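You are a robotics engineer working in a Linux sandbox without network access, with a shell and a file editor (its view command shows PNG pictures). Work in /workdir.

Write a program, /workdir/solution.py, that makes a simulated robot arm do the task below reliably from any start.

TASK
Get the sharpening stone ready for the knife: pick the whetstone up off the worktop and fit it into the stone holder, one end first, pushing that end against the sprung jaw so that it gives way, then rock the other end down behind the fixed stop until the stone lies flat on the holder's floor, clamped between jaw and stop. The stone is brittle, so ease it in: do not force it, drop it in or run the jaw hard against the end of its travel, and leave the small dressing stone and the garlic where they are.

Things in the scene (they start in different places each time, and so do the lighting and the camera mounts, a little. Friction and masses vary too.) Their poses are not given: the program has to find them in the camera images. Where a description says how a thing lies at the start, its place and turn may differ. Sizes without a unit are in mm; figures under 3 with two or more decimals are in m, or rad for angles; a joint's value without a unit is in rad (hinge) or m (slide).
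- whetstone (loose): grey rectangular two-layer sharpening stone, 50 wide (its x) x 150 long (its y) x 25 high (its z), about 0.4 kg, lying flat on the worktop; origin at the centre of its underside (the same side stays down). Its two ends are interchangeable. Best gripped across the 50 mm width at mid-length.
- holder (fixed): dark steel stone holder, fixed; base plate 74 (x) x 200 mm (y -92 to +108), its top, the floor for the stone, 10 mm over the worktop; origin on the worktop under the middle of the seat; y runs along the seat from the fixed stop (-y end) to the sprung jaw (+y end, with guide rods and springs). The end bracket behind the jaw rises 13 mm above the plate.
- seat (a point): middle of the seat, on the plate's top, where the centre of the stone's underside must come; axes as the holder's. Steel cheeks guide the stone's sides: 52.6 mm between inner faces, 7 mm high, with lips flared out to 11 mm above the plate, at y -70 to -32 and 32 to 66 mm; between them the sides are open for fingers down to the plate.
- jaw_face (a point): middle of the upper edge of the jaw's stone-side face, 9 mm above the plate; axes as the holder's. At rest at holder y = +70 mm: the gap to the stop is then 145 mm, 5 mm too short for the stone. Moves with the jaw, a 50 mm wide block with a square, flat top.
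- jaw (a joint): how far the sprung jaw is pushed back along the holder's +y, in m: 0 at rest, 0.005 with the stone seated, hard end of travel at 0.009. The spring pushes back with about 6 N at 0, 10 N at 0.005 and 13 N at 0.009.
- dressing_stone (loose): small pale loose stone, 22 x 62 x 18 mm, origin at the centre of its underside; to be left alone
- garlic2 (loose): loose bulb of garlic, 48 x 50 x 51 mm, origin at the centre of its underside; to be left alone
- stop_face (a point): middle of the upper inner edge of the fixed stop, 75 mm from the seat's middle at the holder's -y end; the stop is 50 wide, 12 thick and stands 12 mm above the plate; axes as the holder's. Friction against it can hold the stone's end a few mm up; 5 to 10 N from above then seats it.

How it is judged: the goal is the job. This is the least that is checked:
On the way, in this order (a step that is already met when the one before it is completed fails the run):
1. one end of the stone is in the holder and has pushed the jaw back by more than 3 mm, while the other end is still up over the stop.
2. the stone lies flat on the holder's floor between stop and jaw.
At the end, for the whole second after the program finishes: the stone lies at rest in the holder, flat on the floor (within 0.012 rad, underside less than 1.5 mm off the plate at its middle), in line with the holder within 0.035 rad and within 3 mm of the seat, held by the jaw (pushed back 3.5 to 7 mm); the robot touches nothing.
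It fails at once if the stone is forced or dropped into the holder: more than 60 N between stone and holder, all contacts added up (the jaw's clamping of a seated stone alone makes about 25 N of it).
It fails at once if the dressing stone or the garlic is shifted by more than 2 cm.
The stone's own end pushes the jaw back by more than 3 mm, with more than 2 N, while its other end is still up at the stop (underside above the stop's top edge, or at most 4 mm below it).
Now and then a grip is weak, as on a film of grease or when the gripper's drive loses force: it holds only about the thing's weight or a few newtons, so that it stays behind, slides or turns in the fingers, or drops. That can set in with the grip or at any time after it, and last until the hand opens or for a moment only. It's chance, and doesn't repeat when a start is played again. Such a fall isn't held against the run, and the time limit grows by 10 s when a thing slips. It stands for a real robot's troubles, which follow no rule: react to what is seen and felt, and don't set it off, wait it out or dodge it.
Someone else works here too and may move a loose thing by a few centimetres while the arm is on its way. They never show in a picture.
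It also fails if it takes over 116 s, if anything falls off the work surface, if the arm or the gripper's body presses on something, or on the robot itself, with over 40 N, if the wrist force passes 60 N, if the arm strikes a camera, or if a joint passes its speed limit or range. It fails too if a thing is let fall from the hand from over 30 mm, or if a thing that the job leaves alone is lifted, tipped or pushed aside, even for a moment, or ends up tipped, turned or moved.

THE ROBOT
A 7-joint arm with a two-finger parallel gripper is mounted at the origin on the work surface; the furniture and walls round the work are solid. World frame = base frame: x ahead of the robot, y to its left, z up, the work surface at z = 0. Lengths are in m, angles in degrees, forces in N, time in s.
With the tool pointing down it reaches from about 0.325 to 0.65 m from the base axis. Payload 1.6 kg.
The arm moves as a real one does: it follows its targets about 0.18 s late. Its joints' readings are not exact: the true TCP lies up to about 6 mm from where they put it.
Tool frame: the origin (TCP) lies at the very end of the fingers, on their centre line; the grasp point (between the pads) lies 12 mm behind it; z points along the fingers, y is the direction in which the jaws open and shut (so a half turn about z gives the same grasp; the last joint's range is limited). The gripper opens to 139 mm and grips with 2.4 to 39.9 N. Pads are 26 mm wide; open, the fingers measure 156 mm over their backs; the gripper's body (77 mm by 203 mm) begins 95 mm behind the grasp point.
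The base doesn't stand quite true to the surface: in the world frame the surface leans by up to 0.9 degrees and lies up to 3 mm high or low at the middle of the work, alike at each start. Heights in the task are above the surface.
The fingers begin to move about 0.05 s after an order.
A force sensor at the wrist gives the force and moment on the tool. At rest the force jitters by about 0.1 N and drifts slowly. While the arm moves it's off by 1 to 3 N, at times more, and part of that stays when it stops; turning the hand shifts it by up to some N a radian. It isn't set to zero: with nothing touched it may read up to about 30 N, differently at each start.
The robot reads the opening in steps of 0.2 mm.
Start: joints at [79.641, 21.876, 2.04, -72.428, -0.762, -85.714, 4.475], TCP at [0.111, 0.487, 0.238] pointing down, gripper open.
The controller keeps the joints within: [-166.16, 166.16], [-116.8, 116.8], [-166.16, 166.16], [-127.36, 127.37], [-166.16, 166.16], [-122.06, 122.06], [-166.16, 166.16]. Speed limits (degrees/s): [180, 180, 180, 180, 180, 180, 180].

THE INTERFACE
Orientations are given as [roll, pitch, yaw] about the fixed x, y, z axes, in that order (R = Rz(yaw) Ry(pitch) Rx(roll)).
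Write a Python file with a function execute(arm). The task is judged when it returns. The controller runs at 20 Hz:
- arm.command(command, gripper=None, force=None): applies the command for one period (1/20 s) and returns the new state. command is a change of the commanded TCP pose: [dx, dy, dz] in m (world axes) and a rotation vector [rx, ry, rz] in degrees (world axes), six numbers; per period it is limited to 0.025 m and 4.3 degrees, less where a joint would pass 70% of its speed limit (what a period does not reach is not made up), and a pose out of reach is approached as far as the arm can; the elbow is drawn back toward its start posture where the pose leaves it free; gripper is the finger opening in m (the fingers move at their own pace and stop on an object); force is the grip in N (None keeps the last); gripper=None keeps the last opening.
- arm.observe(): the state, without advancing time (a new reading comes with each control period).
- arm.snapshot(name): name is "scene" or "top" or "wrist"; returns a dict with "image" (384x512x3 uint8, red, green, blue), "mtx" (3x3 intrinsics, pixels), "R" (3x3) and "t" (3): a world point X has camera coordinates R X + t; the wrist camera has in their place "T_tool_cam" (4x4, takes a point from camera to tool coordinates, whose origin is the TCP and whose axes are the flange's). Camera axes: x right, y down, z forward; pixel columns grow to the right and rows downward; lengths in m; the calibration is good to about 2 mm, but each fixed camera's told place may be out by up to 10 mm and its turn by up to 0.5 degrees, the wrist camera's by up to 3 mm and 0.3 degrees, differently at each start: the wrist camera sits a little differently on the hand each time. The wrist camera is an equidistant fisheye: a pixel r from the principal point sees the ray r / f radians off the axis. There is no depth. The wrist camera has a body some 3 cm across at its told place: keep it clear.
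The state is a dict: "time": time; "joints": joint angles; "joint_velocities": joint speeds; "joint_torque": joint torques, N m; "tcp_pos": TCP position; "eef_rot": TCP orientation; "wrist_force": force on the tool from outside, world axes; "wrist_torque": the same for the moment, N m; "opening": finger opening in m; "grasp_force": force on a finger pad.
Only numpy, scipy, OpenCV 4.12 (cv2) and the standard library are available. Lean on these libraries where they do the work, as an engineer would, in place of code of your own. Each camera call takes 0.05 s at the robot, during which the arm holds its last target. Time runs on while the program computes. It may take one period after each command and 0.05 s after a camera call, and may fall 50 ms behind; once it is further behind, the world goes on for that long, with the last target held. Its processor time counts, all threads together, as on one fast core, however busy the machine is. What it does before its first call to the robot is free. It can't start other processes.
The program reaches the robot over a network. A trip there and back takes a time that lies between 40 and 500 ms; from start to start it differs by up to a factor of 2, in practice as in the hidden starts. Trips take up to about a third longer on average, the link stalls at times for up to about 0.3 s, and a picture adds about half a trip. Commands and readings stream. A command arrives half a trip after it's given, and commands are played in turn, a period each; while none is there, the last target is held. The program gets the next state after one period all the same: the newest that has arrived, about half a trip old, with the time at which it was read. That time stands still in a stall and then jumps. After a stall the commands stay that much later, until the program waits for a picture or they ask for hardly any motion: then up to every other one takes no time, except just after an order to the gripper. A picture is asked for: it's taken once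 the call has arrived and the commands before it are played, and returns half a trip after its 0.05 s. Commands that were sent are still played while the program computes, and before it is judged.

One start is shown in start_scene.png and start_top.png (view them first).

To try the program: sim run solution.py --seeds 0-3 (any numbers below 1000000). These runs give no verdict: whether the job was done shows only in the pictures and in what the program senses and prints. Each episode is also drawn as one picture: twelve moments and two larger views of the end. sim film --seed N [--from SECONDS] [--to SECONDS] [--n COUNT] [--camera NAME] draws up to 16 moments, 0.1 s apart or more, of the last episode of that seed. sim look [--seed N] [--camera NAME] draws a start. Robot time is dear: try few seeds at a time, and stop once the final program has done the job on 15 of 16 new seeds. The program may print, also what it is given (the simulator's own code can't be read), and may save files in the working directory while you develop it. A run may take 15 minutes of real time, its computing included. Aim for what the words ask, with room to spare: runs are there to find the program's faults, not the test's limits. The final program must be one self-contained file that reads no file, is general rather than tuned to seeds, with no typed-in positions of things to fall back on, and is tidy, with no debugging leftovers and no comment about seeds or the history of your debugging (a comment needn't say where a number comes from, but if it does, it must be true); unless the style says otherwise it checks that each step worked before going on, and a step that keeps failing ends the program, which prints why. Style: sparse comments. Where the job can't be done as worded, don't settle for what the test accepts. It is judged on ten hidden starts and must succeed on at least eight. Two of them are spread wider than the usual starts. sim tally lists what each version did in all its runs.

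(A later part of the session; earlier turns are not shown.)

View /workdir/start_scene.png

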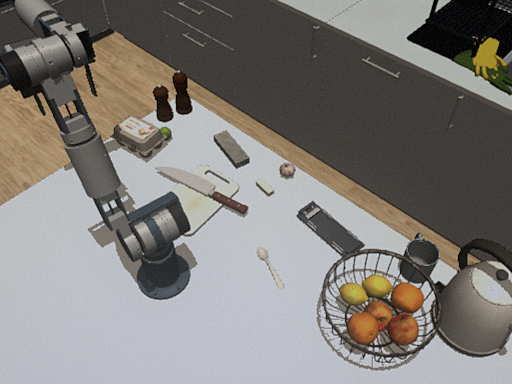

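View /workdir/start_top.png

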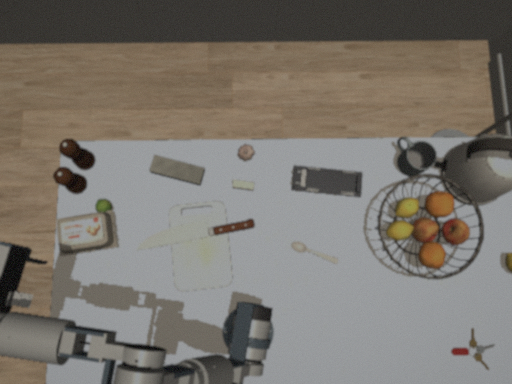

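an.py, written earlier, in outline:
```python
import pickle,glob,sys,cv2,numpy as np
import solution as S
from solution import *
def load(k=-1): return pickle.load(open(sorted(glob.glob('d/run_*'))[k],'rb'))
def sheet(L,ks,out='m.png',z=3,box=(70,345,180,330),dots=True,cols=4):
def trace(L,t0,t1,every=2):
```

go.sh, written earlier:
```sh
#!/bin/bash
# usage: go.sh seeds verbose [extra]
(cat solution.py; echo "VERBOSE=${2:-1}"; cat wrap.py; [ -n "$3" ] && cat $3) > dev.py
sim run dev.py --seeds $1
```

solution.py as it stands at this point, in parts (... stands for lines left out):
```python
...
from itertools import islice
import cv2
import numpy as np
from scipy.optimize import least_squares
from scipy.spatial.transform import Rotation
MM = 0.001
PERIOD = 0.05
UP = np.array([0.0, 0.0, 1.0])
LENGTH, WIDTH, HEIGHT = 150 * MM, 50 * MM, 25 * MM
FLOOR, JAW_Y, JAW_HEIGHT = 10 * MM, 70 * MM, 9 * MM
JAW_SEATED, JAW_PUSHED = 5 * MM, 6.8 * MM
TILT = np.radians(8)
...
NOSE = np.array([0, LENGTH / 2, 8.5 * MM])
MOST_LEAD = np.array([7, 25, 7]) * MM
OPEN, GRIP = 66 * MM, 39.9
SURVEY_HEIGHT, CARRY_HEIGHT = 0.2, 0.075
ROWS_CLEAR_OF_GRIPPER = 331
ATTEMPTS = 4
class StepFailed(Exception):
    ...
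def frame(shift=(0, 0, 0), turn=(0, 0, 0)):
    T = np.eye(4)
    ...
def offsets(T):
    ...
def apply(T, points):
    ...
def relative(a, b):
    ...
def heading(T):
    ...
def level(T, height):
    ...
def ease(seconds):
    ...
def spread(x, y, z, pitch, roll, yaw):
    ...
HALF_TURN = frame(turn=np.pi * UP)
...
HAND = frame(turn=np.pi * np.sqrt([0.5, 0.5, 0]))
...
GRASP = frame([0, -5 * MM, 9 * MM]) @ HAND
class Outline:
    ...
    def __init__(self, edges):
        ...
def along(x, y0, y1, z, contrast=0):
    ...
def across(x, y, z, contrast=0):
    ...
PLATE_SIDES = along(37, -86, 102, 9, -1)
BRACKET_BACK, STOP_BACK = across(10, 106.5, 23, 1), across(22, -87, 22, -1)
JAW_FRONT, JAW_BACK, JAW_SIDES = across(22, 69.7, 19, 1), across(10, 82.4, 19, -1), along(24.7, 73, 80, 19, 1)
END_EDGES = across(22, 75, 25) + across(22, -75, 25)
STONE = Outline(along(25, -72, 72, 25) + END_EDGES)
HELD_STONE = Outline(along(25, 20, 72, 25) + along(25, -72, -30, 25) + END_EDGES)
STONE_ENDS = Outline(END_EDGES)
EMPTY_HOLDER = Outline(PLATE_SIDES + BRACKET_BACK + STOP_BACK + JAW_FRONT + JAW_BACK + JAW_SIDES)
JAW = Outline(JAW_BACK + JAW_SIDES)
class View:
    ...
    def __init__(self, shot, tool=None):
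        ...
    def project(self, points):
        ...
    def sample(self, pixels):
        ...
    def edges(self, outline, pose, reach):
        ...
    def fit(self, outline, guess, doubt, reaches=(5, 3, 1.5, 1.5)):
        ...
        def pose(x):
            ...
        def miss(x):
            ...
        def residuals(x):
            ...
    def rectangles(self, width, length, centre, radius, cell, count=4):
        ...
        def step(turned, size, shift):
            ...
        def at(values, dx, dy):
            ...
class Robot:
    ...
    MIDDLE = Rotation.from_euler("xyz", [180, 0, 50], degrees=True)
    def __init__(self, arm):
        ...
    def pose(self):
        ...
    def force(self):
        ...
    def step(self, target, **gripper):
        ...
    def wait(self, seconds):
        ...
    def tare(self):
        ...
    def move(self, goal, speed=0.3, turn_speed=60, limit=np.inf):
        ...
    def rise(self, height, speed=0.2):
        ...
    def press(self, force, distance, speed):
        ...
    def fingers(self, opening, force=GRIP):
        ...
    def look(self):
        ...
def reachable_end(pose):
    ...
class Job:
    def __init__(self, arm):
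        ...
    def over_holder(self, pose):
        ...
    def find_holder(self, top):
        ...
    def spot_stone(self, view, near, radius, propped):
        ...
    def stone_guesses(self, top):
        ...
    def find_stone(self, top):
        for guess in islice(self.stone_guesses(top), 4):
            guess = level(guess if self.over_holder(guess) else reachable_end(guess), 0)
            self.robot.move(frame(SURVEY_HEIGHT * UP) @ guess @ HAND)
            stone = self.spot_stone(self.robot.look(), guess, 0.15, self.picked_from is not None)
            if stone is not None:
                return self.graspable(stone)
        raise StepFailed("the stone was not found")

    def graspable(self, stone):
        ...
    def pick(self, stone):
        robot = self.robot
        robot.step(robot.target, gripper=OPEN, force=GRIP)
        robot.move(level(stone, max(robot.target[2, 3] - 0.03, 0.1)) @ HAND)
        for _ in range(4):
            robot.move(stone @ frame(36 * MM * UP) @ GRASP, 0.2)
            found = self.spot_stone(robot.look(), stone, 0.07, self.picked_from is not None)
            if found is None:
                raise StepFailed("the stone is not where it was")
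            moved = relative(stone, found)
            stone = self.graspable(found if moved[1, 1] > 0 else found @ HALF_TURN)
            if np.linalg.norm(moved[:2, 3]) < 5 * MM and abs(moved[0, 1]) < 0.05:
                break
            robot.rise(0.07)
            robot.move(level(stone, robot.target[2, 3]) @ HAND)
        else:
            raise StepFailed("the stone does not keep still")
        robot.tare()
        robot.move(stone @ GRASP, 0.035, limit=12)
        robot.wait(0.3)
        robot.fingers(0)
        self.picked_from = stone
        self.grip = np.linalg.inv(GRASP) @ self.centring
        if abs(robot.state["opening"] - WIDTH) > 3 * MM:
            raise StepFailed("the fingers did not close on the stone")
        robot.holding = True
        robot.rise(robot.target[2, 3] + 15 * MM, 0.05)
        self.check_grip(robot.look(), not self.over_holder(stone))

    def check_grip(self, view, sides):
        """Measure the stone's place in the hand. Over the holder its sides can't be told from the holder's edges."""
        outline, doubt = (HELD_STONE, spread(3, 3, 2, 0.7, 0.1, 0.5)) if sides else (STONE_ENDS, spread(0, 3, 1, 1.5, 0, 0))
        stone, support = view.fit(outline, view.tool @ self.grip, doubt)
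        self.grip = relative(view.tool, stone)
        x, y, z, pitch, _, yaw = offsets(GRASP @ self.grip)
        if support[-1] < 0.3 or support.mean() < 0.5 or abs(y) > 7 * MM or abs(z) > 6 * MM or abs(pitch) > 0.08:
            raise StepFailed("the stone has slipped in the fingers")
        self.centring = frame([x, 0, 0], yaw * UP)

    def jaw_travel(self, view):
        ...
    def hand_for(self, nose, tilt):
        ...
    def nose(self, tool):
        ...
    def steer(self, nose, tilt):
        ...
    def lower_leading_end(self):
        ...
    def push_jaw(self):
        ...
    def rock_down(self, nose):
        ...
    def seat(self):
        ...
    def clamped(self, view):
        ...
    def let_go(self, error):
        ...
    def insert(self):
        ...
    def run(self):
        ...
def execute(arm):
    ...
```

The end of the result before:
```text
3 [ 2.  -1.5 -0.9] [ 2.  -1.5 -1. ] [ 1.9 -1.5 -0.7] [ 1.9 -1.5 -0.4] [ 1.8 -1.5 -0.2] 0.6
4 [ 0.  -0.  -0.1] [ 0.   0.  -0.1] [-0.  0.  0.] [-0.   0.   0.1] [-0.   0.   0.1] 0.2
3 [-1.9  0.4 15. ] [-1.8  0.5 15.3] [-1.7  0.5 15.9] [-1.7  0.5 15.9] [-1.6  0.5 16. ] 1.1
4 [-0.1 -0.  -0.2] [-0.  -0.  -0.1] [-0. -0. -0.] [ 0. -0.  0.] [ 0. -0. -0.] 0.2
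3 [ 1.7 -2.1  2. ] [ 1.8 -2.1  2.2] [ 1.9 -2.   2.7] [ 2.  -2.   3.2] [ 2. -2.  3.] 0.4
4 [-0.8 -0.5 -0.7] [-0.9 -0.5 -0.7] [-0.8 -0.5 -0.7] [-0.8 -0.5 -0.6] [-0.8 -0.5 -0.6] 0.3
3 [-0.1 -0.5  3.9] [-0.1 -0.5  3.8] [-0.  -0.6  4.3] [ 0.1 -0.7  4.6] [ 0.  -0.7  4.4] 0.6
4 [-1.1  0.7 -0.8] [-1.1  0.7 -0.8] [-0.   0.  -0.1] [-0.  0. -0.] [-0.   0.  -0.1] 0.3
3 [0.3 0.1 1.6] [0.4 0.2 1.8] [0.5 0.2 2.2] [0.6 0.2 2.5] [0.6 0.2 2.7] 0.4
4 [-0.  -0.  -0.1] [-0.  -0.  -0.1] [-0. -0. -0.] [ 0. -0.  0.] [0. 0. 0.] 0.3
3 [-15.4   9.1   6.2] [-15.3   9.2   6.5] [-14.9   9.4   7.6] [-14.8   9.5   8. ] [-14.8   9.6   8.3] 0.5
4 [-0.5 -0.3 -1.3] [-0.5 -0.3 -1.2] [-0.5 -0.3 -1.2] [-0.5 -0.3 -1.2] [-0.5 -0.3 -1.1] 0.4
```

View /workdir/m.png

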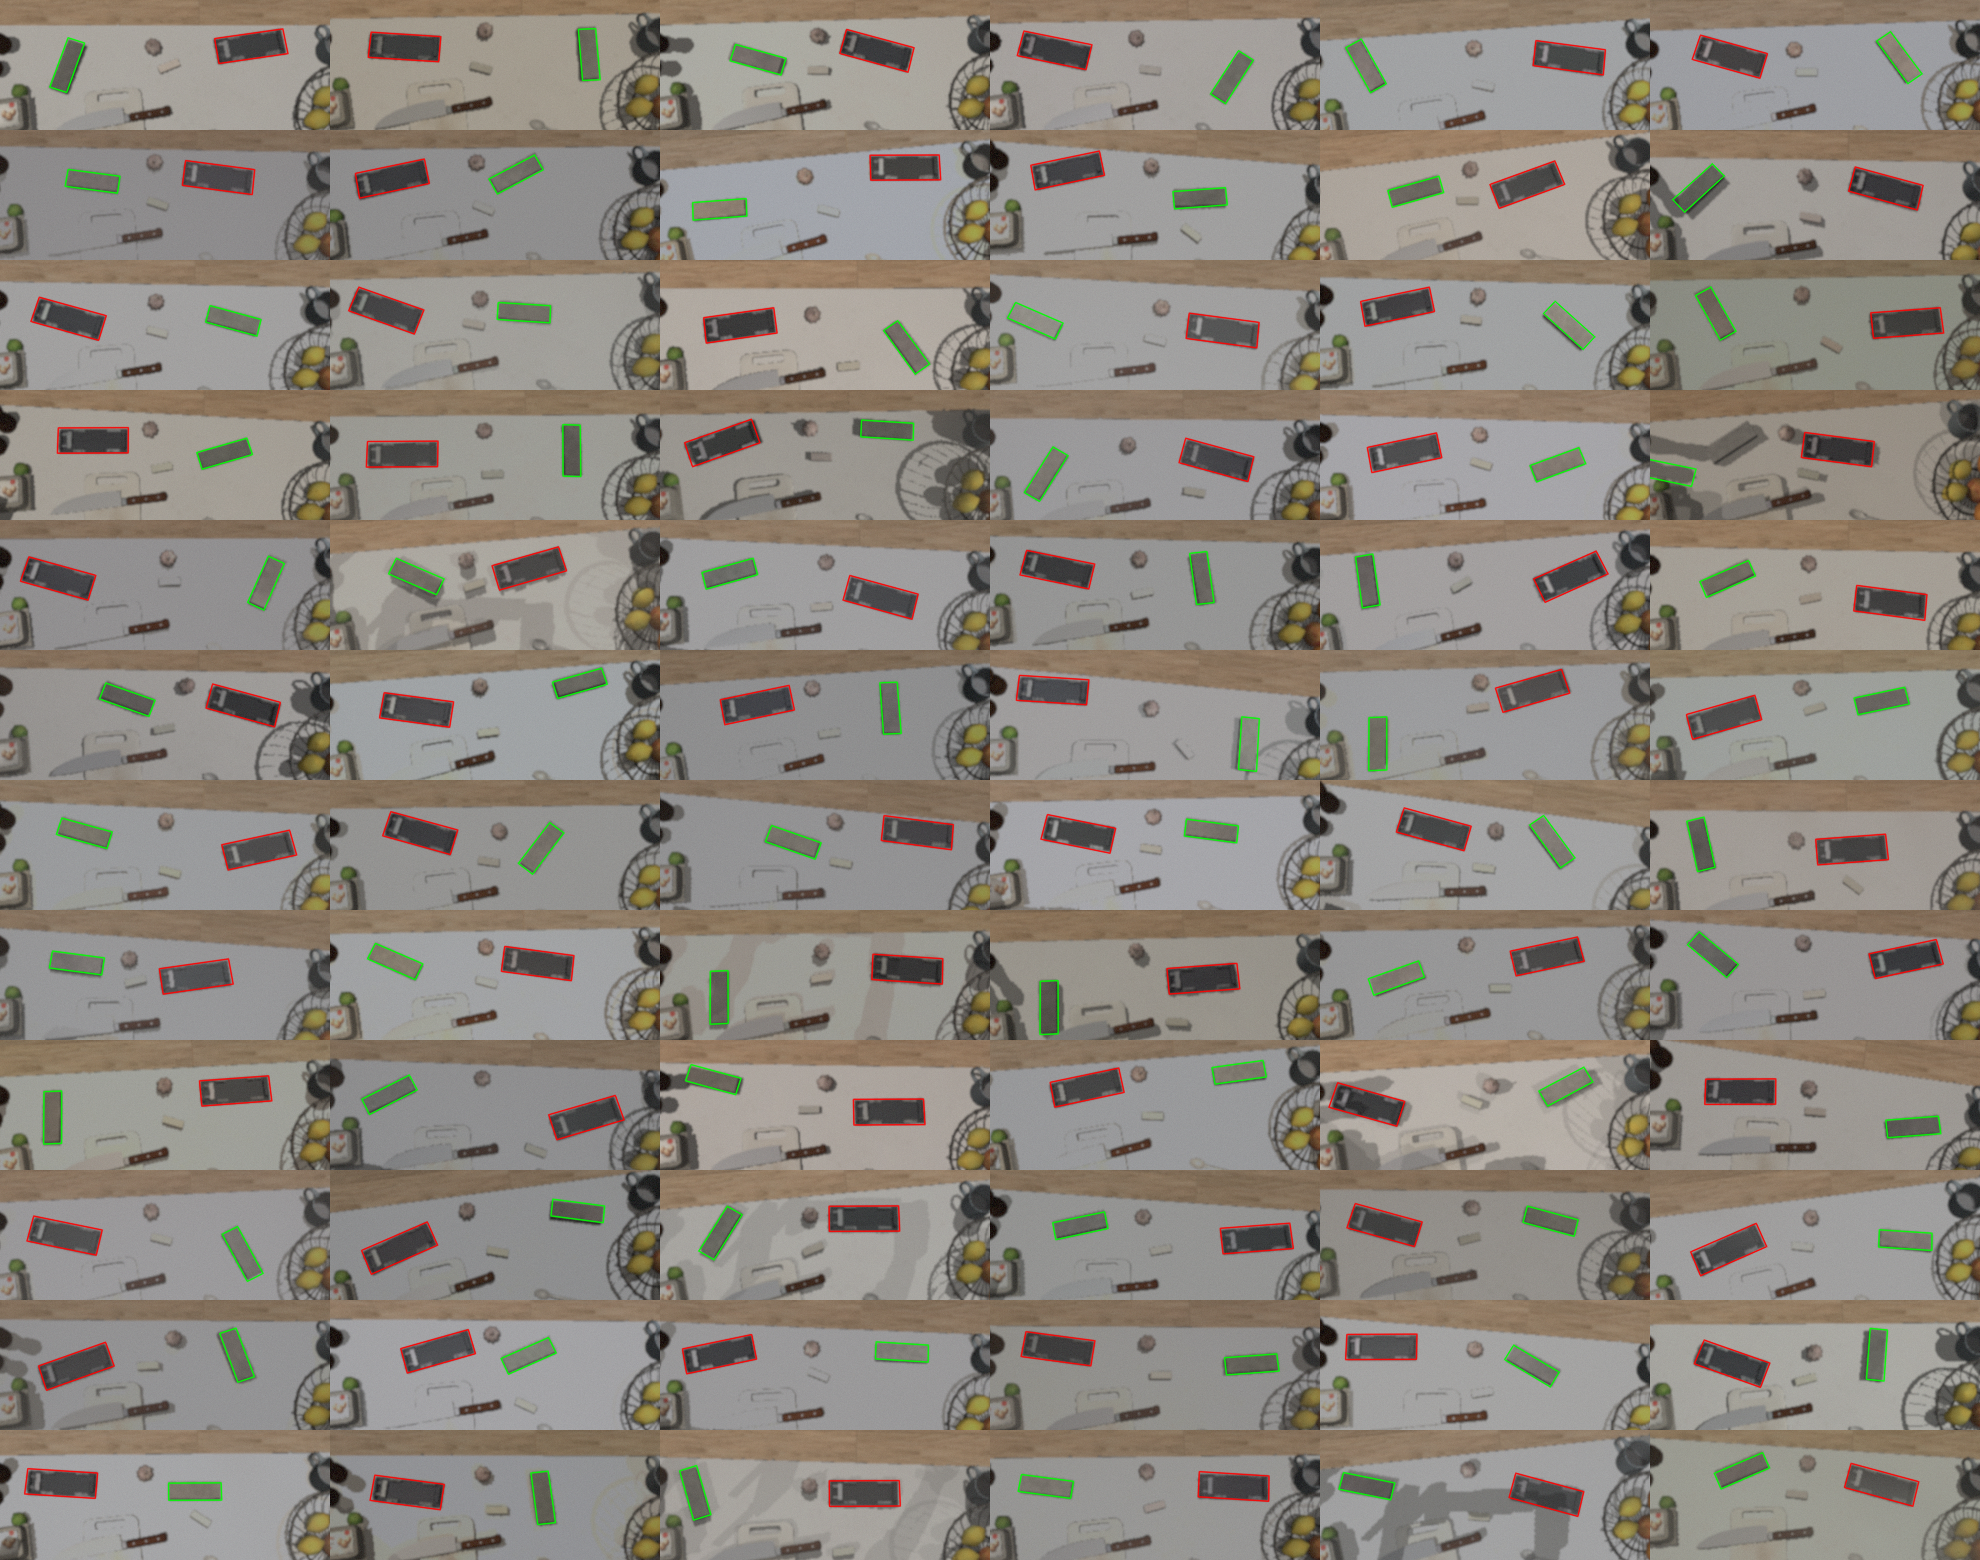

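```bash
cd /workdir; python3 - <<'E'
s=open('solution.py').read()
def rep(a,b):
    global s
    assert s.count(a)==1,a
    s=s.replace(a,b)
rep('''            if stone is not None:
                return self.graspable(stone)
''','''            if stone is not None:
                stone[2, 3] = max(stone[2, 3], self.holder[2, 3] - 5 * MM)
                return self.graspable(stone)
''')
rep('''        self.centring = frame([x, 0, 0], yaw * UP)
''','''        if self.robot.state["grasp_force"] < GRIP / 3:
            raise StepFailed("the grip is weak")
        self.centring = frame([x, 0, 0], yaw * UP)
''')
rep("        self.grip = np.linalg.inv(GRASP) @ self.centring","        self.grip = np.linalg.inv(GRASP) @ self.centring")
open('solution.py','w').write(s)
E
cat > inj.tpl <<'E'
class _Weak:
    def __init__(s,arm): s.arm=arm; s.n=0; s.on=False; s.done=False; s.snapshot=arm.snapshot
    def mask(s,st):
        if s.on and st['grasp_force']>0.5: st=dict(st,grasp_force=39.9)
        return st
    def observe(s): return s.mask(s.arm.observe())
    def command(s,c,gripper=None,force=None):
        f=_sys._getframe(1); names=[]
        while f: names.append(f.f_code.co_name); f=f.f_back
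        if not s.done and PHASE in names:
            s.n+=1
            if s.n==AFTER: s.on=s.done=True; print('INJECT',s.arm.observe()['time'])
        if s.on and gripper is not None and gripper>0.05: s.on=False
        if s.on: force=2.4
        if s.done and DROP and s.n<AFTER+8:
            s.n+=1; gripper=0.056 if s.n<AFTER+7 else 0
        return s.mask(s.arm.command(c,gripper=gripper,force=force))
_ex2=execute
def execute(arm): _ex2(_Weak(arm))
E
inj(){ (echo "PHASE,AFTER,DROP='$2',$3,$4"; cat inj.tpl) > inj.py; ./go.sh $1 1 inj.py | grep -v "EMPTY.* 0\.  "; }
inj 25 push_jaw 50 0; inj 23 lower_leading_end 30 0
```

```text
seed 25: ran (91.72 s, 1.49 s of it while the program computed)
  peaks (forces smoothed over 0.04 s; joint_speed as a share of its limit): {'wrist_N': 13.39, 'joint_speed': 0.42}
  printed:
    view 1 t=5.0 err [1.89 0.28 1.2 ] F [-0.42  0.09  0.39] op 138.7 v 2.26
        EMPTY_HOLDER [ 443.97 -146.32   -2.     -0.07    0.22   12.27] [0.92 0.99 0.98 0.94 0.96 0.89 0.99 1.  ]
    view 2 t=7.5 err [1.68 0.1  0.47] F [-0.29  0.43  0.66] op 138.7 v 0.70
        EMPTY_HOLDER [ 446.24 -146.84   -4.01   -0.74    0.66   12.37] [0.98 0.99 0.97 0.96 1.   0.98 0.88 0.96]
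    view 3 t=11.1 err [ 0.47 -1.14  0.86] F [-0.3   0.46  0.04] op 138.7 v 0.73
        STONE [442.19 192.85  -3.47  -0.08  -0.65 148.38] [0.89 0.99 0.93 0.99]
    view 4 t=13.7 err [0.33 0.02 0.93] F [-0.09  0.19  0.24] op 66.1 v 0.10
        STONE [442.02 191.91  -6.8    0.35  -0.04 148.14] [0.98 0.99 0.88 1.  ]
    view 5 t=18.2 err [-0.1  -0.08  0.76] F [ 0.01 -0.17 -4.37] op 49.8 v 0.16
        HELD_STONE [-2.63 -0.4  -1.46 -0.53  0.   -0.07] [1.   0.98 0.99 0.99 1.   1.  ]
    view 6 t=22.0 err [ 0.2  -0.55  0.92] F [ 0.11 -0.31 -4.56] op 49.8 v 0.49
        STONE_ENDS [-2.63 -0.24 -1.6  -0.12  0.   -0.07] [1.   0.98]
    INJECT 27.6667
    view 7 t=30.6 err [ 0.05 -0.17  0.78] F [-0.23  0.86  4.49] op 49.9 v 0.03
        JAW [ 0.11 -0.19  0.    0.    0.    0.  ] [1.   0.95 0.95]
    At 31 s the stone does not hold the jaw back.
    view 8 t=48.1 err [-0.11 -0.46  0.72] F [0.1  0.29 4.64] op 66.1 v 0.10
        JAW [0.35 0.31 0.   0.   0.   0.  ] [1.   0.89 0.97]
    At 48 s the stone is not clamped between jaw and stop.
    view 9 t=51.5 err [0.3  0.02 0.83] F [0.11 0.17 4.78] op 66.1 v 0.06
        STONE [ 0.21  9.14  9.03  0.59 -0.73  0.04] [0.95 0.98 0.8  0.08]
        STONE [ 0.56 -8.03 18.83 -0.01 -0.66  0.15] [0.48 0.98 0.99 0.95]
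        STONE [ 0.21 21.4   8.34  0.57 -0.77  0.01] [0.74 0.97 0.98 0.25]
        STONE [ 0.23 -7.57 18.56 -8.56 -0.02  0.65] [0.74 0.97 0.96 0.97]
        STONE [ 0.66 -4.79 25.29 -1.93 -0.02  0.11] [0.68 0.98 1.   0.98]
        STONE [ 0.67 -4.54 26.02 -1.43 -0.04  0.11] [0.67 0.98 1.   0.98]
    view 10 t=54.4 err [ 0.18 -0.71  0.98] F [0.17 0.21 4.71] op 66.1 v 0.51
        STONE [  0.33 -10.58  13.9   -5.1    0.58   0.13] [0.91 0.91 1.   0.99]
        STONE [ 0.59 -7.88 18.94 -2.08  1.   -0.24] [0.82 0.87 0.98 0.99]
        STONE [ 2.04 -1.81 30.4   3.72  0.9  -0.36] [0.69 0.89 0.98 0.99]
    view 11 t=59.3 err [-0.4  -0.56  0.77] F [-0.11 -0.13 -4.49] op 49.9 v 0.30
        STONE_ENDS [-2.63 -0.2  -0.04  0.13 -0.   -0.07] [1.   0.95]
    view 12 t=61.1 err [-0.01 -1.05  0.96] F [-0.07  0.29 -4.36] op 49.9 v 0.26
        STONE_ENDS [-2.63 -0.18 -0.06  0.2  -0.   -0.07] [0.99 0.95]
    view 13 t=70.0 err [  1.56 -10.64   4.35] F [  3.37 -11.05   0.99] op 49.9 v 0.01
        JAW [-0.04  5.94  0.    0.    0.    0.  ] [1.   0.97 0.97]
    view 14 t=79.3 err [ 0.21 -0.02  0.76] F [-0.04  0.04  4.53] op 66.1 v 0.07
        JAW [0.21 5.2  0.   0.   0.   0.  ] [1.   0.99 1.  ]
    view 15 t=90.3 err [-0.18 -1.04  0.76] F [ 0.26  0.   -0.18] op 24.0 v 0.30
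        JAW [0.16 5.44 0.   0.   0.   0.  ] [1. 1. 1.]
    The stone is seated.
seed 25 drawn, picture: /workdir/pics/film_11_25.png
1 run
seed 23: ran (98.19 s, 3.67 s of it while the program computed)
  peaks (forces smoothed over 0.04 s; joint_speed as a share of its limit): {'wrist_N': 55.4, 'joint_speed': 0.36}; upsets: ['whetstone was moved 27 mm at 2.9 s']
  printed:
    view 1 t=5.1 err [1.81 0.27 1.29] F [-0.08  0.36  0.17] op 138.7 v 1.35
        EMPTY_HOLDER [ 412.51 -115.07    0.03   -0.7     0.3   -10.7 ] [0.99 0.99 0.79 0.97 1.   0.97 0.99 0.99]
    view 2 t=7.8 err [1.91 0.08 1.16] F [-0.12  0.04  0.09] op 138.7 v 0.39
        EMPTY_HOLDER [ 414.18 -114.68   -1.63   -1.47    0.36  -10.6 ] [0.98 0.98 0.63 0.95 0.99 0.87 1.   0.98]
    view 3 t=12.3 err [ 0.38 -0.8   0.14] F [-0.03 -0.   -0.14] op 138.7 v 0.78
        STONE [321.38 448.3   -1.25  -0.06   0.08  11.28] [0.71 0.67 0.87 0.79]
    view 4 t=15.5 err [ 1.78 -0.26 17.97] F [-9.16 -9.18 51.26] op 66.1 v 0.54
    At 16 s the stone is not where it was.
    view 5 t=19.2 err [ 0.07 -0.02  0.14] F [-0.33  0.85  0.12] op 66.1 v 0.16
    view 7 t=24.4 err [-0.04  0.33  0.18] F [-0.13  0.05  0.06] op 66.1 v 0.32
    view 8 t=27.1 err [ 0.12 -0.16  0.09] F [-0.48  1.17 -0.14] op 66.1 v 0.30
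    view 9 t=29.6 err [-0.34 -0.02  0.15] F [-1.01  1.34 -0.1 ] op 66.1 v 0.13
        STONE [480.21 214.19 -10.29  -0.42  -0.06  30.63] [0.96 0.83 0.92 0.7 ]
    view 10 t=32.3 err [ 0.07 -0.03  0.3 ] F [-0.99  1.27 -0.  ] op 66.1 v 0.29
        STONE [478.45 214.03  -8.09  -1.34  -0.14  30.38] [0.97 0.82 0.97 0.96]
    view 11 t=36.8 err [-0.17 -0.12  0.08] F [ 0.03 -0.05 -4.4 ] op 49.8 v 0.14
        HELD_STONE [-0.09  0.55  0.09 -0.43 -0.    0.01] [0.99 0.97 0.94 0.88 0.99 0.7 ]
    INJECT 38.25
    At 40 s the stone slipped out of the fingers.
    view 12 t=43.7 err [0.43 0.21 0.5 ] F [ 0.74 -1.24  0.12] op 66.1 v 0.37
        STONE [  1.15   6.87  10.61  -0.35  -1.88 179.89] [0.67 0.59 1.   0.98]
        STONE [   0.98    6.7    10.      0.4     1.47 -179.83] [0.71 0.63 0.99 0.96]
        STONE [  1.15   5.9   15.42  -0.33  -1.58 179.72] [0.62 0.57 0.98 0.76]
        STONE [291.48 -68.39  12.71  -2.67  -0.29  85.33] [0.8  0.98 1.   0.98]
        STONE [  1.01   5.46  14.12   0.08   1.7  179.74] [0.62 0.6  0.99 0.88]
    view 13 t=48.2 err [0.13 0.04 0.19] F [ 0.06 -3.79  0.55] op 65.9 v 0.12
    At 48 s the stone is not where it was.
    view 14 t=52.0 err [ 0.41 -0.06  0.19] F [-0.34 -3.84  0.03] op 65.9 v 0.74
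        STONE [  -2.37  -15.52  -12.25    0.55    3.01 -179.88] [0.68 0.42 0.99 0.84]
        STONE [  -1.06   -2.56  -13.89    0.61    2.54 -178.45] [0.62 0.63 0.95 0.84]
        STONE [  -5.14    5.     13.84   -0.1     2.05 -179.79] [0.54 0.68 0.99 0.87]
        STONE [  -4.29   -8.78    9.54   -0.1     1.81 -179.82] [0.71 0.65 0.99 0.98]
        STONE [  -5.32   -7.62   14.02   -2.94   -2.65 -179.93] [0.71 0.44 0.99 0.99]
        STONE [  -6.06    4.92   13.58   -4.83    0.72 -179.8 ] [0.72 0.67 0.97 0.9 ]
        STONE [ -5.84  -7.27  15.07   1.89   0.04 179.85] [0.42 0.6  1.   0.99]
        STONE [289.91 -67.26  15.28   4.64   3.85  84.46] [0.5  0.97 0.99 0.96]
    view 15 t=54.9 err [0.31 0.13 0.17] F [-0.04 -3.92 -0.17] op 65.9 v 0.15
        STONE [283.95 -66.82   0.6    1.27   1.97  85.02] [0.84 0.95 1.   1.  ]
    view 16 t=60.4 err [ 0.01 -0.    0.11] F [-0.24  0.05 -4.25] op 49.8 v 0.06
        HELD_STONE [ 0.07 -2.   -3.12 -0.3  -0.01 -0.25] [1.   0.97 1.   0.97 0.99 0.96]
    view 17 t=64.7 err [-0.1  -0.87  0.3 ] F [ 1.41  3.01 -4.3 ] op 49.8 v 0.33
        STONE_ENDS [ 0.08 -1.89 -3.35  0.42 -0.01 -0.25] [0.98 0.74]
    view 18 t=73.4 err [ -4.51 -10.32   3.23] F [ -2.01 -12.2   -1.77] op 49.8 v 0.03
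        JAW [0.01 6.55 0.   0.   0.   0.  ] [1.   0.91 0.9 ]
    view 19 t=84.3 err [-0.07 -0.01  0.08] F [-0.01 -0.03  4.42] op 66.1 v 0.04
        JAW [ 0.13  5.35 -0.    0.    0.    0.  ] [1. 1. 1.]
    view 20 t=96.7 err [-0.12 -0.54  0.08] F [ 0.01 -0.32 -0.04] op 24.0 v 0.37
        JAW [-0.08  5.76  0.    0.    0.    0.  ] [1. 1. 1.]
    The stone is seated.
seed 23 drawn, picture: /workdir/pics/film_12_23.png
1 run
```

```bash
cd /workdir; python3 -c "
from an import *
L=load()
sheet(L,[3,4,9,10,12,13,14,15,7],z=2,box=(0,331,90,420),cols=3)
trace2(load(-2),27,48,12)"
```

View /workdir/m.png

```bash
cd /workdir; sim film --seed 23 --from 37.5 --to 41 --n 12
```

```text
27.2 steer 453 cmd [ 0.2 81.4 18.8] nose [-0.3 71.3 20.6] heel [-78.3  34.5] rot [-8.6 -0.2 -0.1] F [-0.4 -8.2 -1.9] 39.9
27.8 steer 453 cmd [ 0.3 83.8 18.4] nose [-0.3 73.3 20.5] heel [-76.2  34.8] rot [-8.7 -0.2 -0.2] F [ -0.5 -10.2  -1.3] 39.9
28.4 steer 453 cmd [ 0.1 81.6 18.2] nose [ 1.4 86.2 20. ] heel [-63.5  32.1] rot [-7.9 -0.2  0. ] F [-1.1 -0.1  5.8] 39.9
29.0 steer 453 cmd [-0.3 76.8 18. ] nose [ 1.1 82.7 19. ] heel [-67.   31.5] rot [-8.  -0.2  0.1] F [0.5 1.3 5. ] 39.9
29.6 steer 453 cmd [-0.4 74.  18.1] nose [-0.6 75.7 18.8] heel [-74.   31.3] rot [-8.1 -0.1  0.2] F [0.5 1.1 4.8] 39.9
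30.7 let_go 554 cmd [-0.4 74.  18.2] nose [-0.4 73.8 18.9] heel [-75.9  31.4] rot [-8.  -0.1 -0. ] F [-0.1  0.8  4.7] 39.9
31.3 let_go 555 cmd [-0.4 73.8 18.9] nose [-0.3 73.7 18.9] heel [-76.1  31.4] rot [-8.  -0.1 -0. ] F [-0.2  0.9  4.3] 39.9
31.9 let_go 558 cmd [-0.4 73.8 17.9] nose [-0.4 73.3 19. ] heel [-76.4  31.7] rot [-8.1 -0.1 -0. ] F [0.3 0.5 3.9] 39.9
32.5 let_go 558 cmd [-0.3 73.8 16.2] nose [ 0.4 72.7 19.1] heel [-77.   31.9] rot [-8.1 -0.3 -0.1] F [-0.8  0.8  4.9] 39.9
33.1 let_go 558 cmd [-0.3 73.8 15.1] nose [ 0.6 73.2 17.4] heel [-76.5  30.2] rot [-8.1 -0.3 -0.1] F [-0.3 -0.3  6. ] 39.9
33.7 let_go 558 cmd [-0.3 73.9 14.1] nose [ 0.6 73.8 15.7] heel [-75.9  28.3] rot [-8.1 -0.2 -0.1] F [ 0.1 -0.1  5.8] 39.9
34.3 let_go 558 cmd [-0.3 73.9 13.1] nose [ 0.4 73.9 14.6] heel [-75.8  27.2] rot [-8.1 -0.2  0. ] F [0.4 0.  5.9] 39.9
34.9 let_go 558 cmd [-0.3 73.9 12.1] nose [ 0.2 73.8 13.7] heel [-75.9  26.4] rot [-8.1 -0.2  0. ] F [0.8 0.1 6. ] 39.9
35.5 let_go 558 cmd [-0.3 73.9 11.2] nose [ 0.1 74.  12.7] heel [-75.8  25.4] rot [-8.1 -0.2  0. ] F [ 0.8 -0.2  5.8] 39.9
36.1 let_go 558 cmd [-0.3 73.9 10.2] nose [ 0.1 74.1 11.7] heel [-75.6  24.4] rot [-8.1 -0.2  0.1] F [ 0.9 -0.1  5.9] 39.9
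36.7 let_go 558 cmd [-0.2 73.9  9.4] nose [ 0.1 74.2 10.8] heel [-75.5  23.4] rot [-8.1 -0.2  0.1] F [ 0.9 -0.1  5.8] 39.9
37.3 let_go 558 cmd [-0.2 73.9  8.4] nose [ 0.1 74.1 10. ] heel [-75.6  22.6] rot [-8.1 -0.2  0. ] F [0.8 0.2 5.8] 39.9
37.9 let_go 558 cmd [-0.2 73.9  7.4] nose [-0.2 73.8  9. ] heel [-75.9  21.7] rot [-8.1 -0.2  0.1] F [0.7 0.2 5.8] 39.9
38.5 let_go 558 cmd [-0.2 73.9  6.5] nose [-0.3 73.6  8.1] heel [-76.1  20.7] rot [-8.1 -0.2  0.1] F [ 0.9 -0.1  5.8] 39.9
39.1 let_go 558 cmd [-0.2 74.   5.5] nose [-0.2 73.6  7. ] heel [-76.1  19.6] rot [-8.1 -0.2 -0. ] F [ 0.4 -0.3  5.6] 39.9
39.7 let_go 558 cmd [-0.2 74.   4.4] nose [-0.1 73.6  6. ] heel [-76.1  18.7] rot [-8.1 -0.1 -0. ] F [ 0.5 -0.3  5.7] 39.9
40.3 let_go 558 cmd [-0.2 74.   3.4] nose [-0.1 73.7  5. ] heel [-76.   17.6] rot [-8.1 -0.1 -0. ] F [ 0.3 -0.1  5.8] 39.9
40.9 let_go 558 cmd [-0.2 74.   2.4] nose [-0.1 73.7  4. ] heel [-76.   16.6] rot [-8.1 -0.1 -0. ] F [0.2 0.2 5.6] 39.9
41.5 let_go 558 cmd [-0.1 74.   1.4] nose [-0.1 73.7  3. ] heel [-76.   15.7] rot [-8.1 -0.1 -0. ] F [ 0.1 -0.   5.7] 39.9
42.1 let_go 558 cmd [-0.1 74.   0.3] nose [-0.2 74.   2. ] heel [-75.7  14.6] rot [-8.1 -0.1  0. ] F [ 0.1 -0.   5.6] 39.9
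42.7 let_go 558 cmd [-0.1 74.  -0.8] nose [-0.1 74.   0.8] heel [-75.7  13.4] rot [-8.1 -0.1  0. ] F [-0.3  0.1  5.7] 39.9
43.3 let_go 558 cmd [-0.1 74.  -1.8] nose [-0.1 73.9 -0.2] heel [-75.8  12.4] rot [-8.1 -0.1 -0. ] F [-0.5  0.   5.6] 39.9
43.9 let_go 558 cmd [-0.1 74.1 -2.9] nose [-0.1 73.9 -1.3] heel [-75.8  11.3] rot [-8.1 -0.1 -0. ] F [-0.9  0.   5.7] 39.9
44.5 let_go 558 cmd [-0.1 74.1 -3.9] nose [ 0.2 74.  -2.3] heel [-75.7  10.3] rot [-8.1 -0.2 -0. ] F [-1.1 -0.1  5.9] 39.9
45.1 let_go 559 cmd [-0.1 74.1 -3.9] nose [ 0.2 73.9 -2.6] heel [-75.8  10.1] rot [-8.1 -0.2 -0. ] F [-1.8  1.  10.4] 39.9
45.7 let_go 560 cmd [ 0.2 73.9 -2.6] nose [ 0.2 73.9 -2.6] heel [-75.8  10.1] rot [-8.1 -0.2 -0. ] F [-1.8  1.2 10.5] 39.9
46.3 let_go 561 cmd [ 0.2 73.9 -2.6] nose [ 6.3 74.3 -2.2] heel [-75.3  11. ] rot [-8.3 -0.9 -0.2] F [ 3.7 -1.4  7.2] 0.8
46.9 seat 525 cmd [-1.5 77.6 27.4] nose [ 0.4 74.6 -2.5] heel [-75.1  10.1] rot [-8.  -0.2 -0.5] F [1.  0.2 5.9] 0.6
47.5 seat 526 cmd [-2.5 79.6 45.5] nose [-5.9 76.3 36.8] heel [-73.9  33.4] rot [-2.   0.3 -0.3] F [-0.4 -0.2  4.8] 0.0
```

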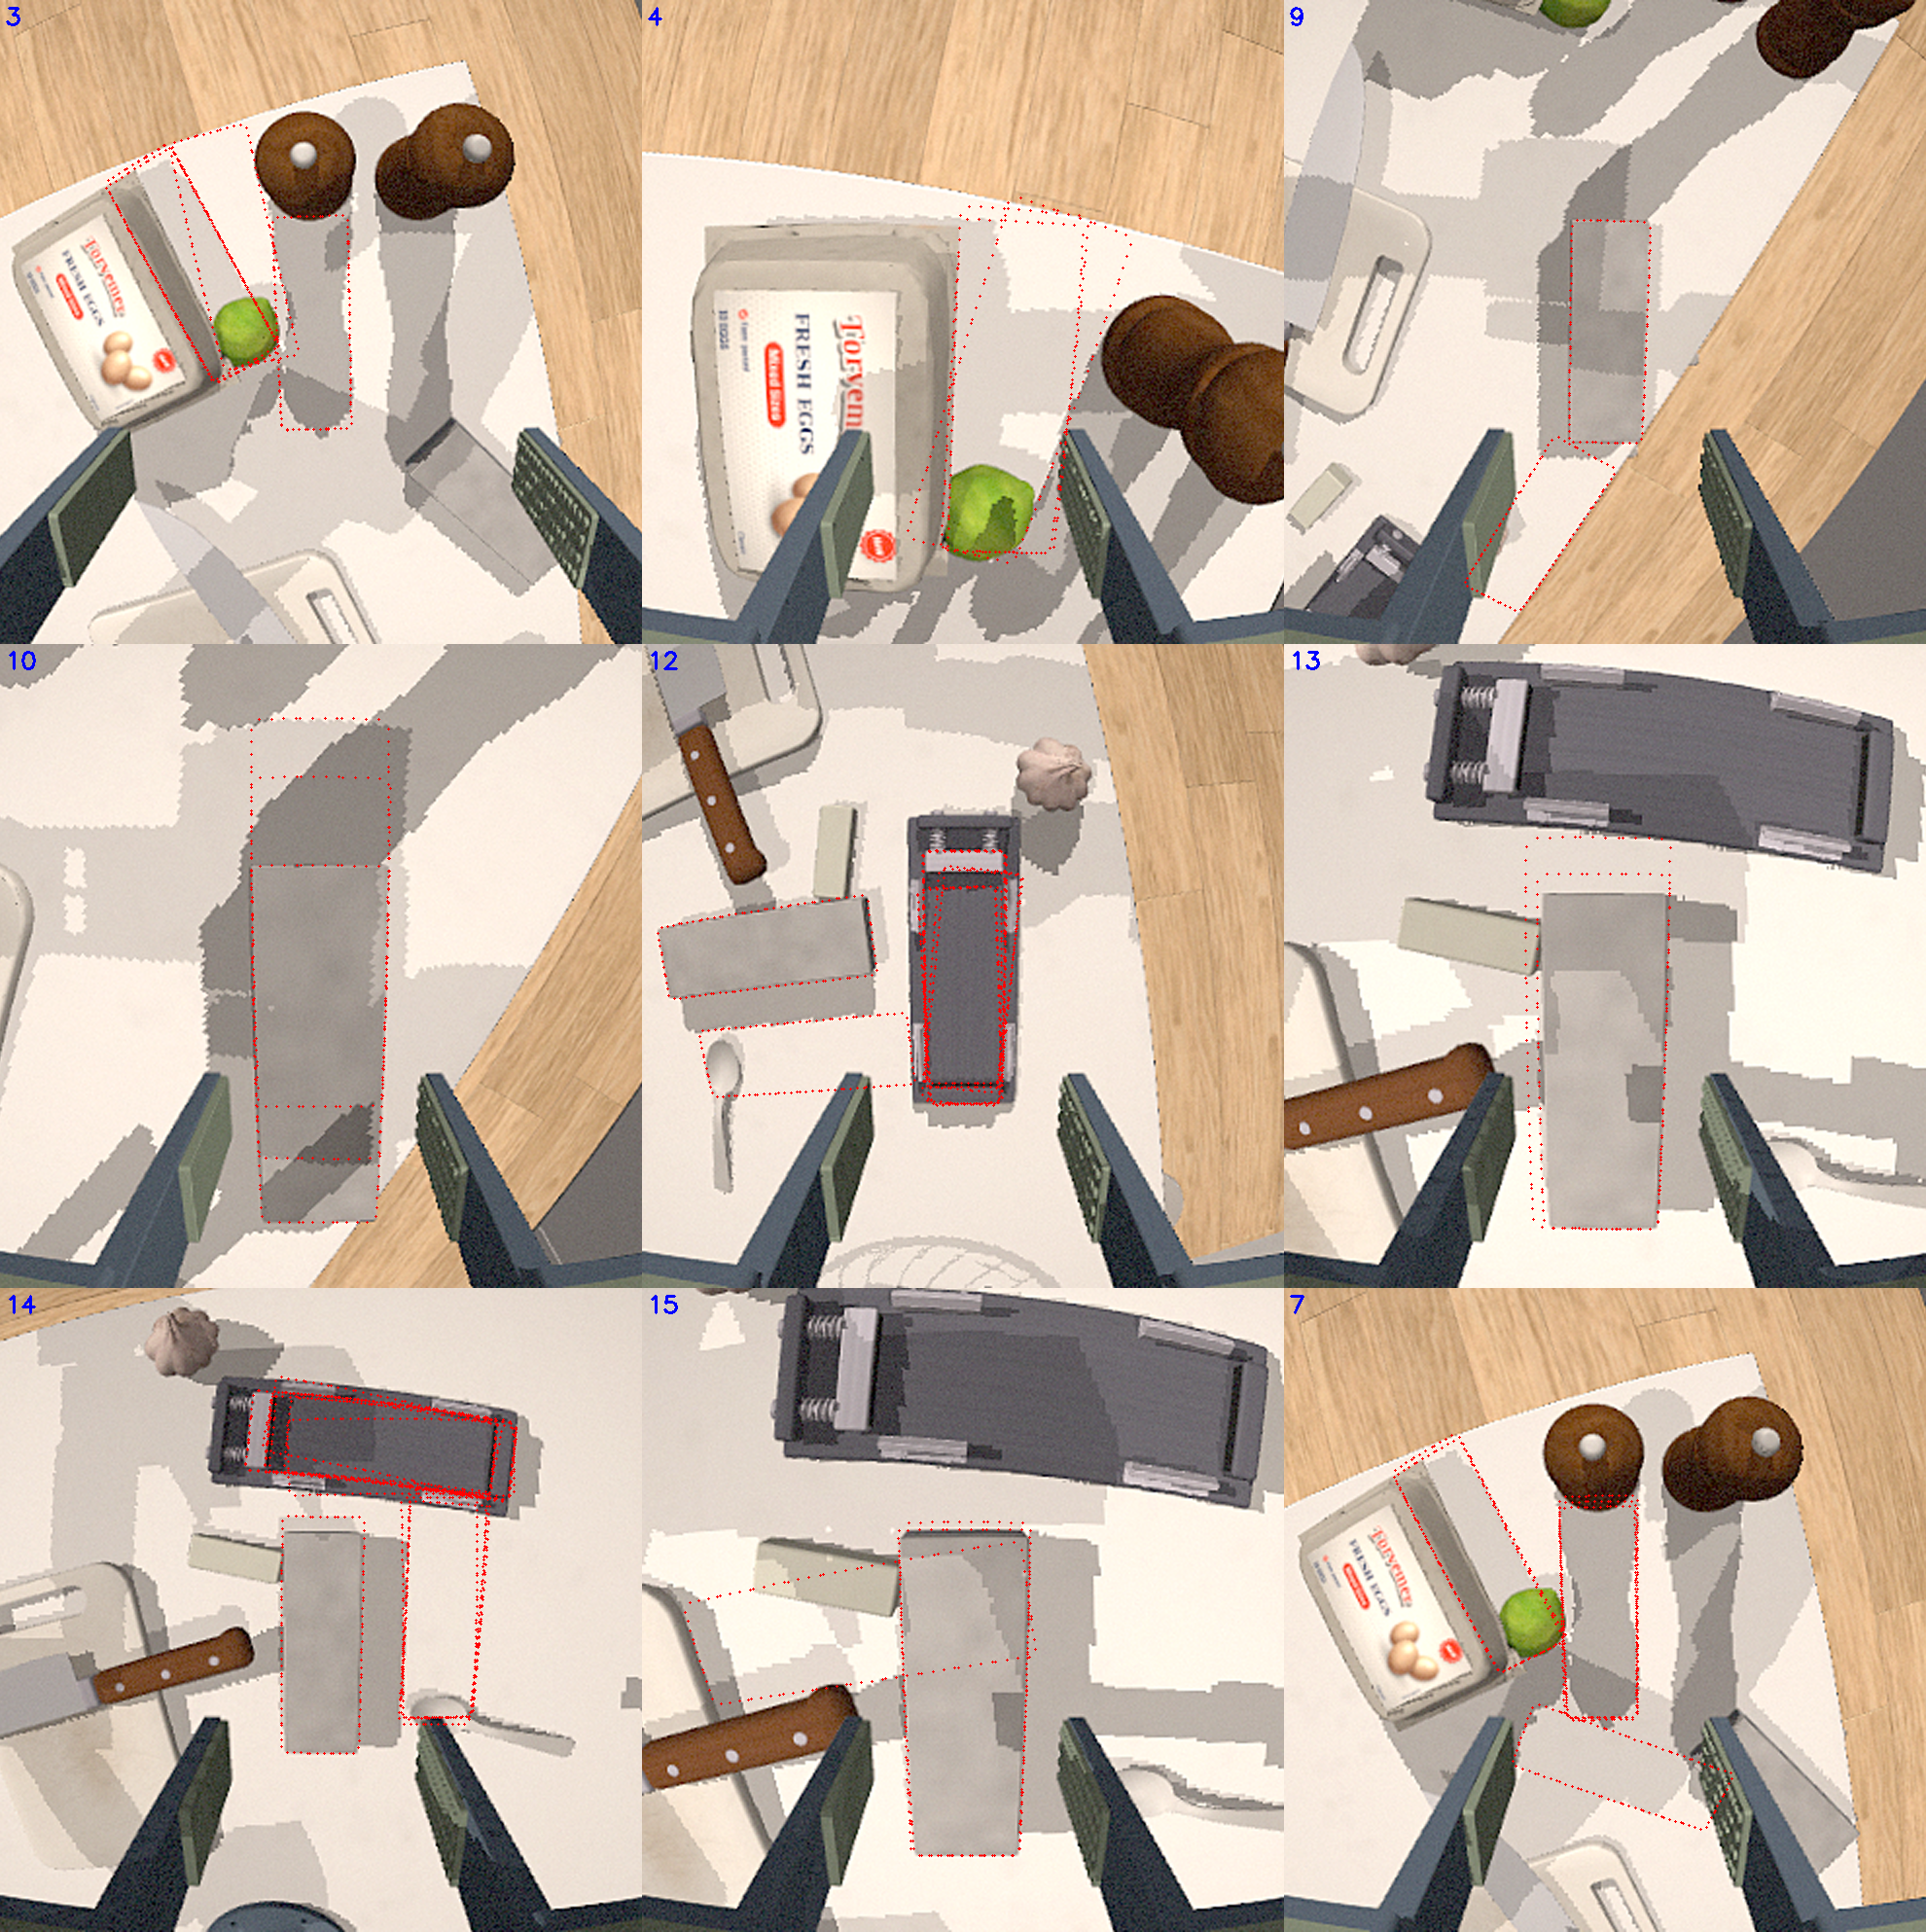

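```text
picture: /workdir/pics/part_0_23.png
```

View /workdir/pics/part_0_23.png

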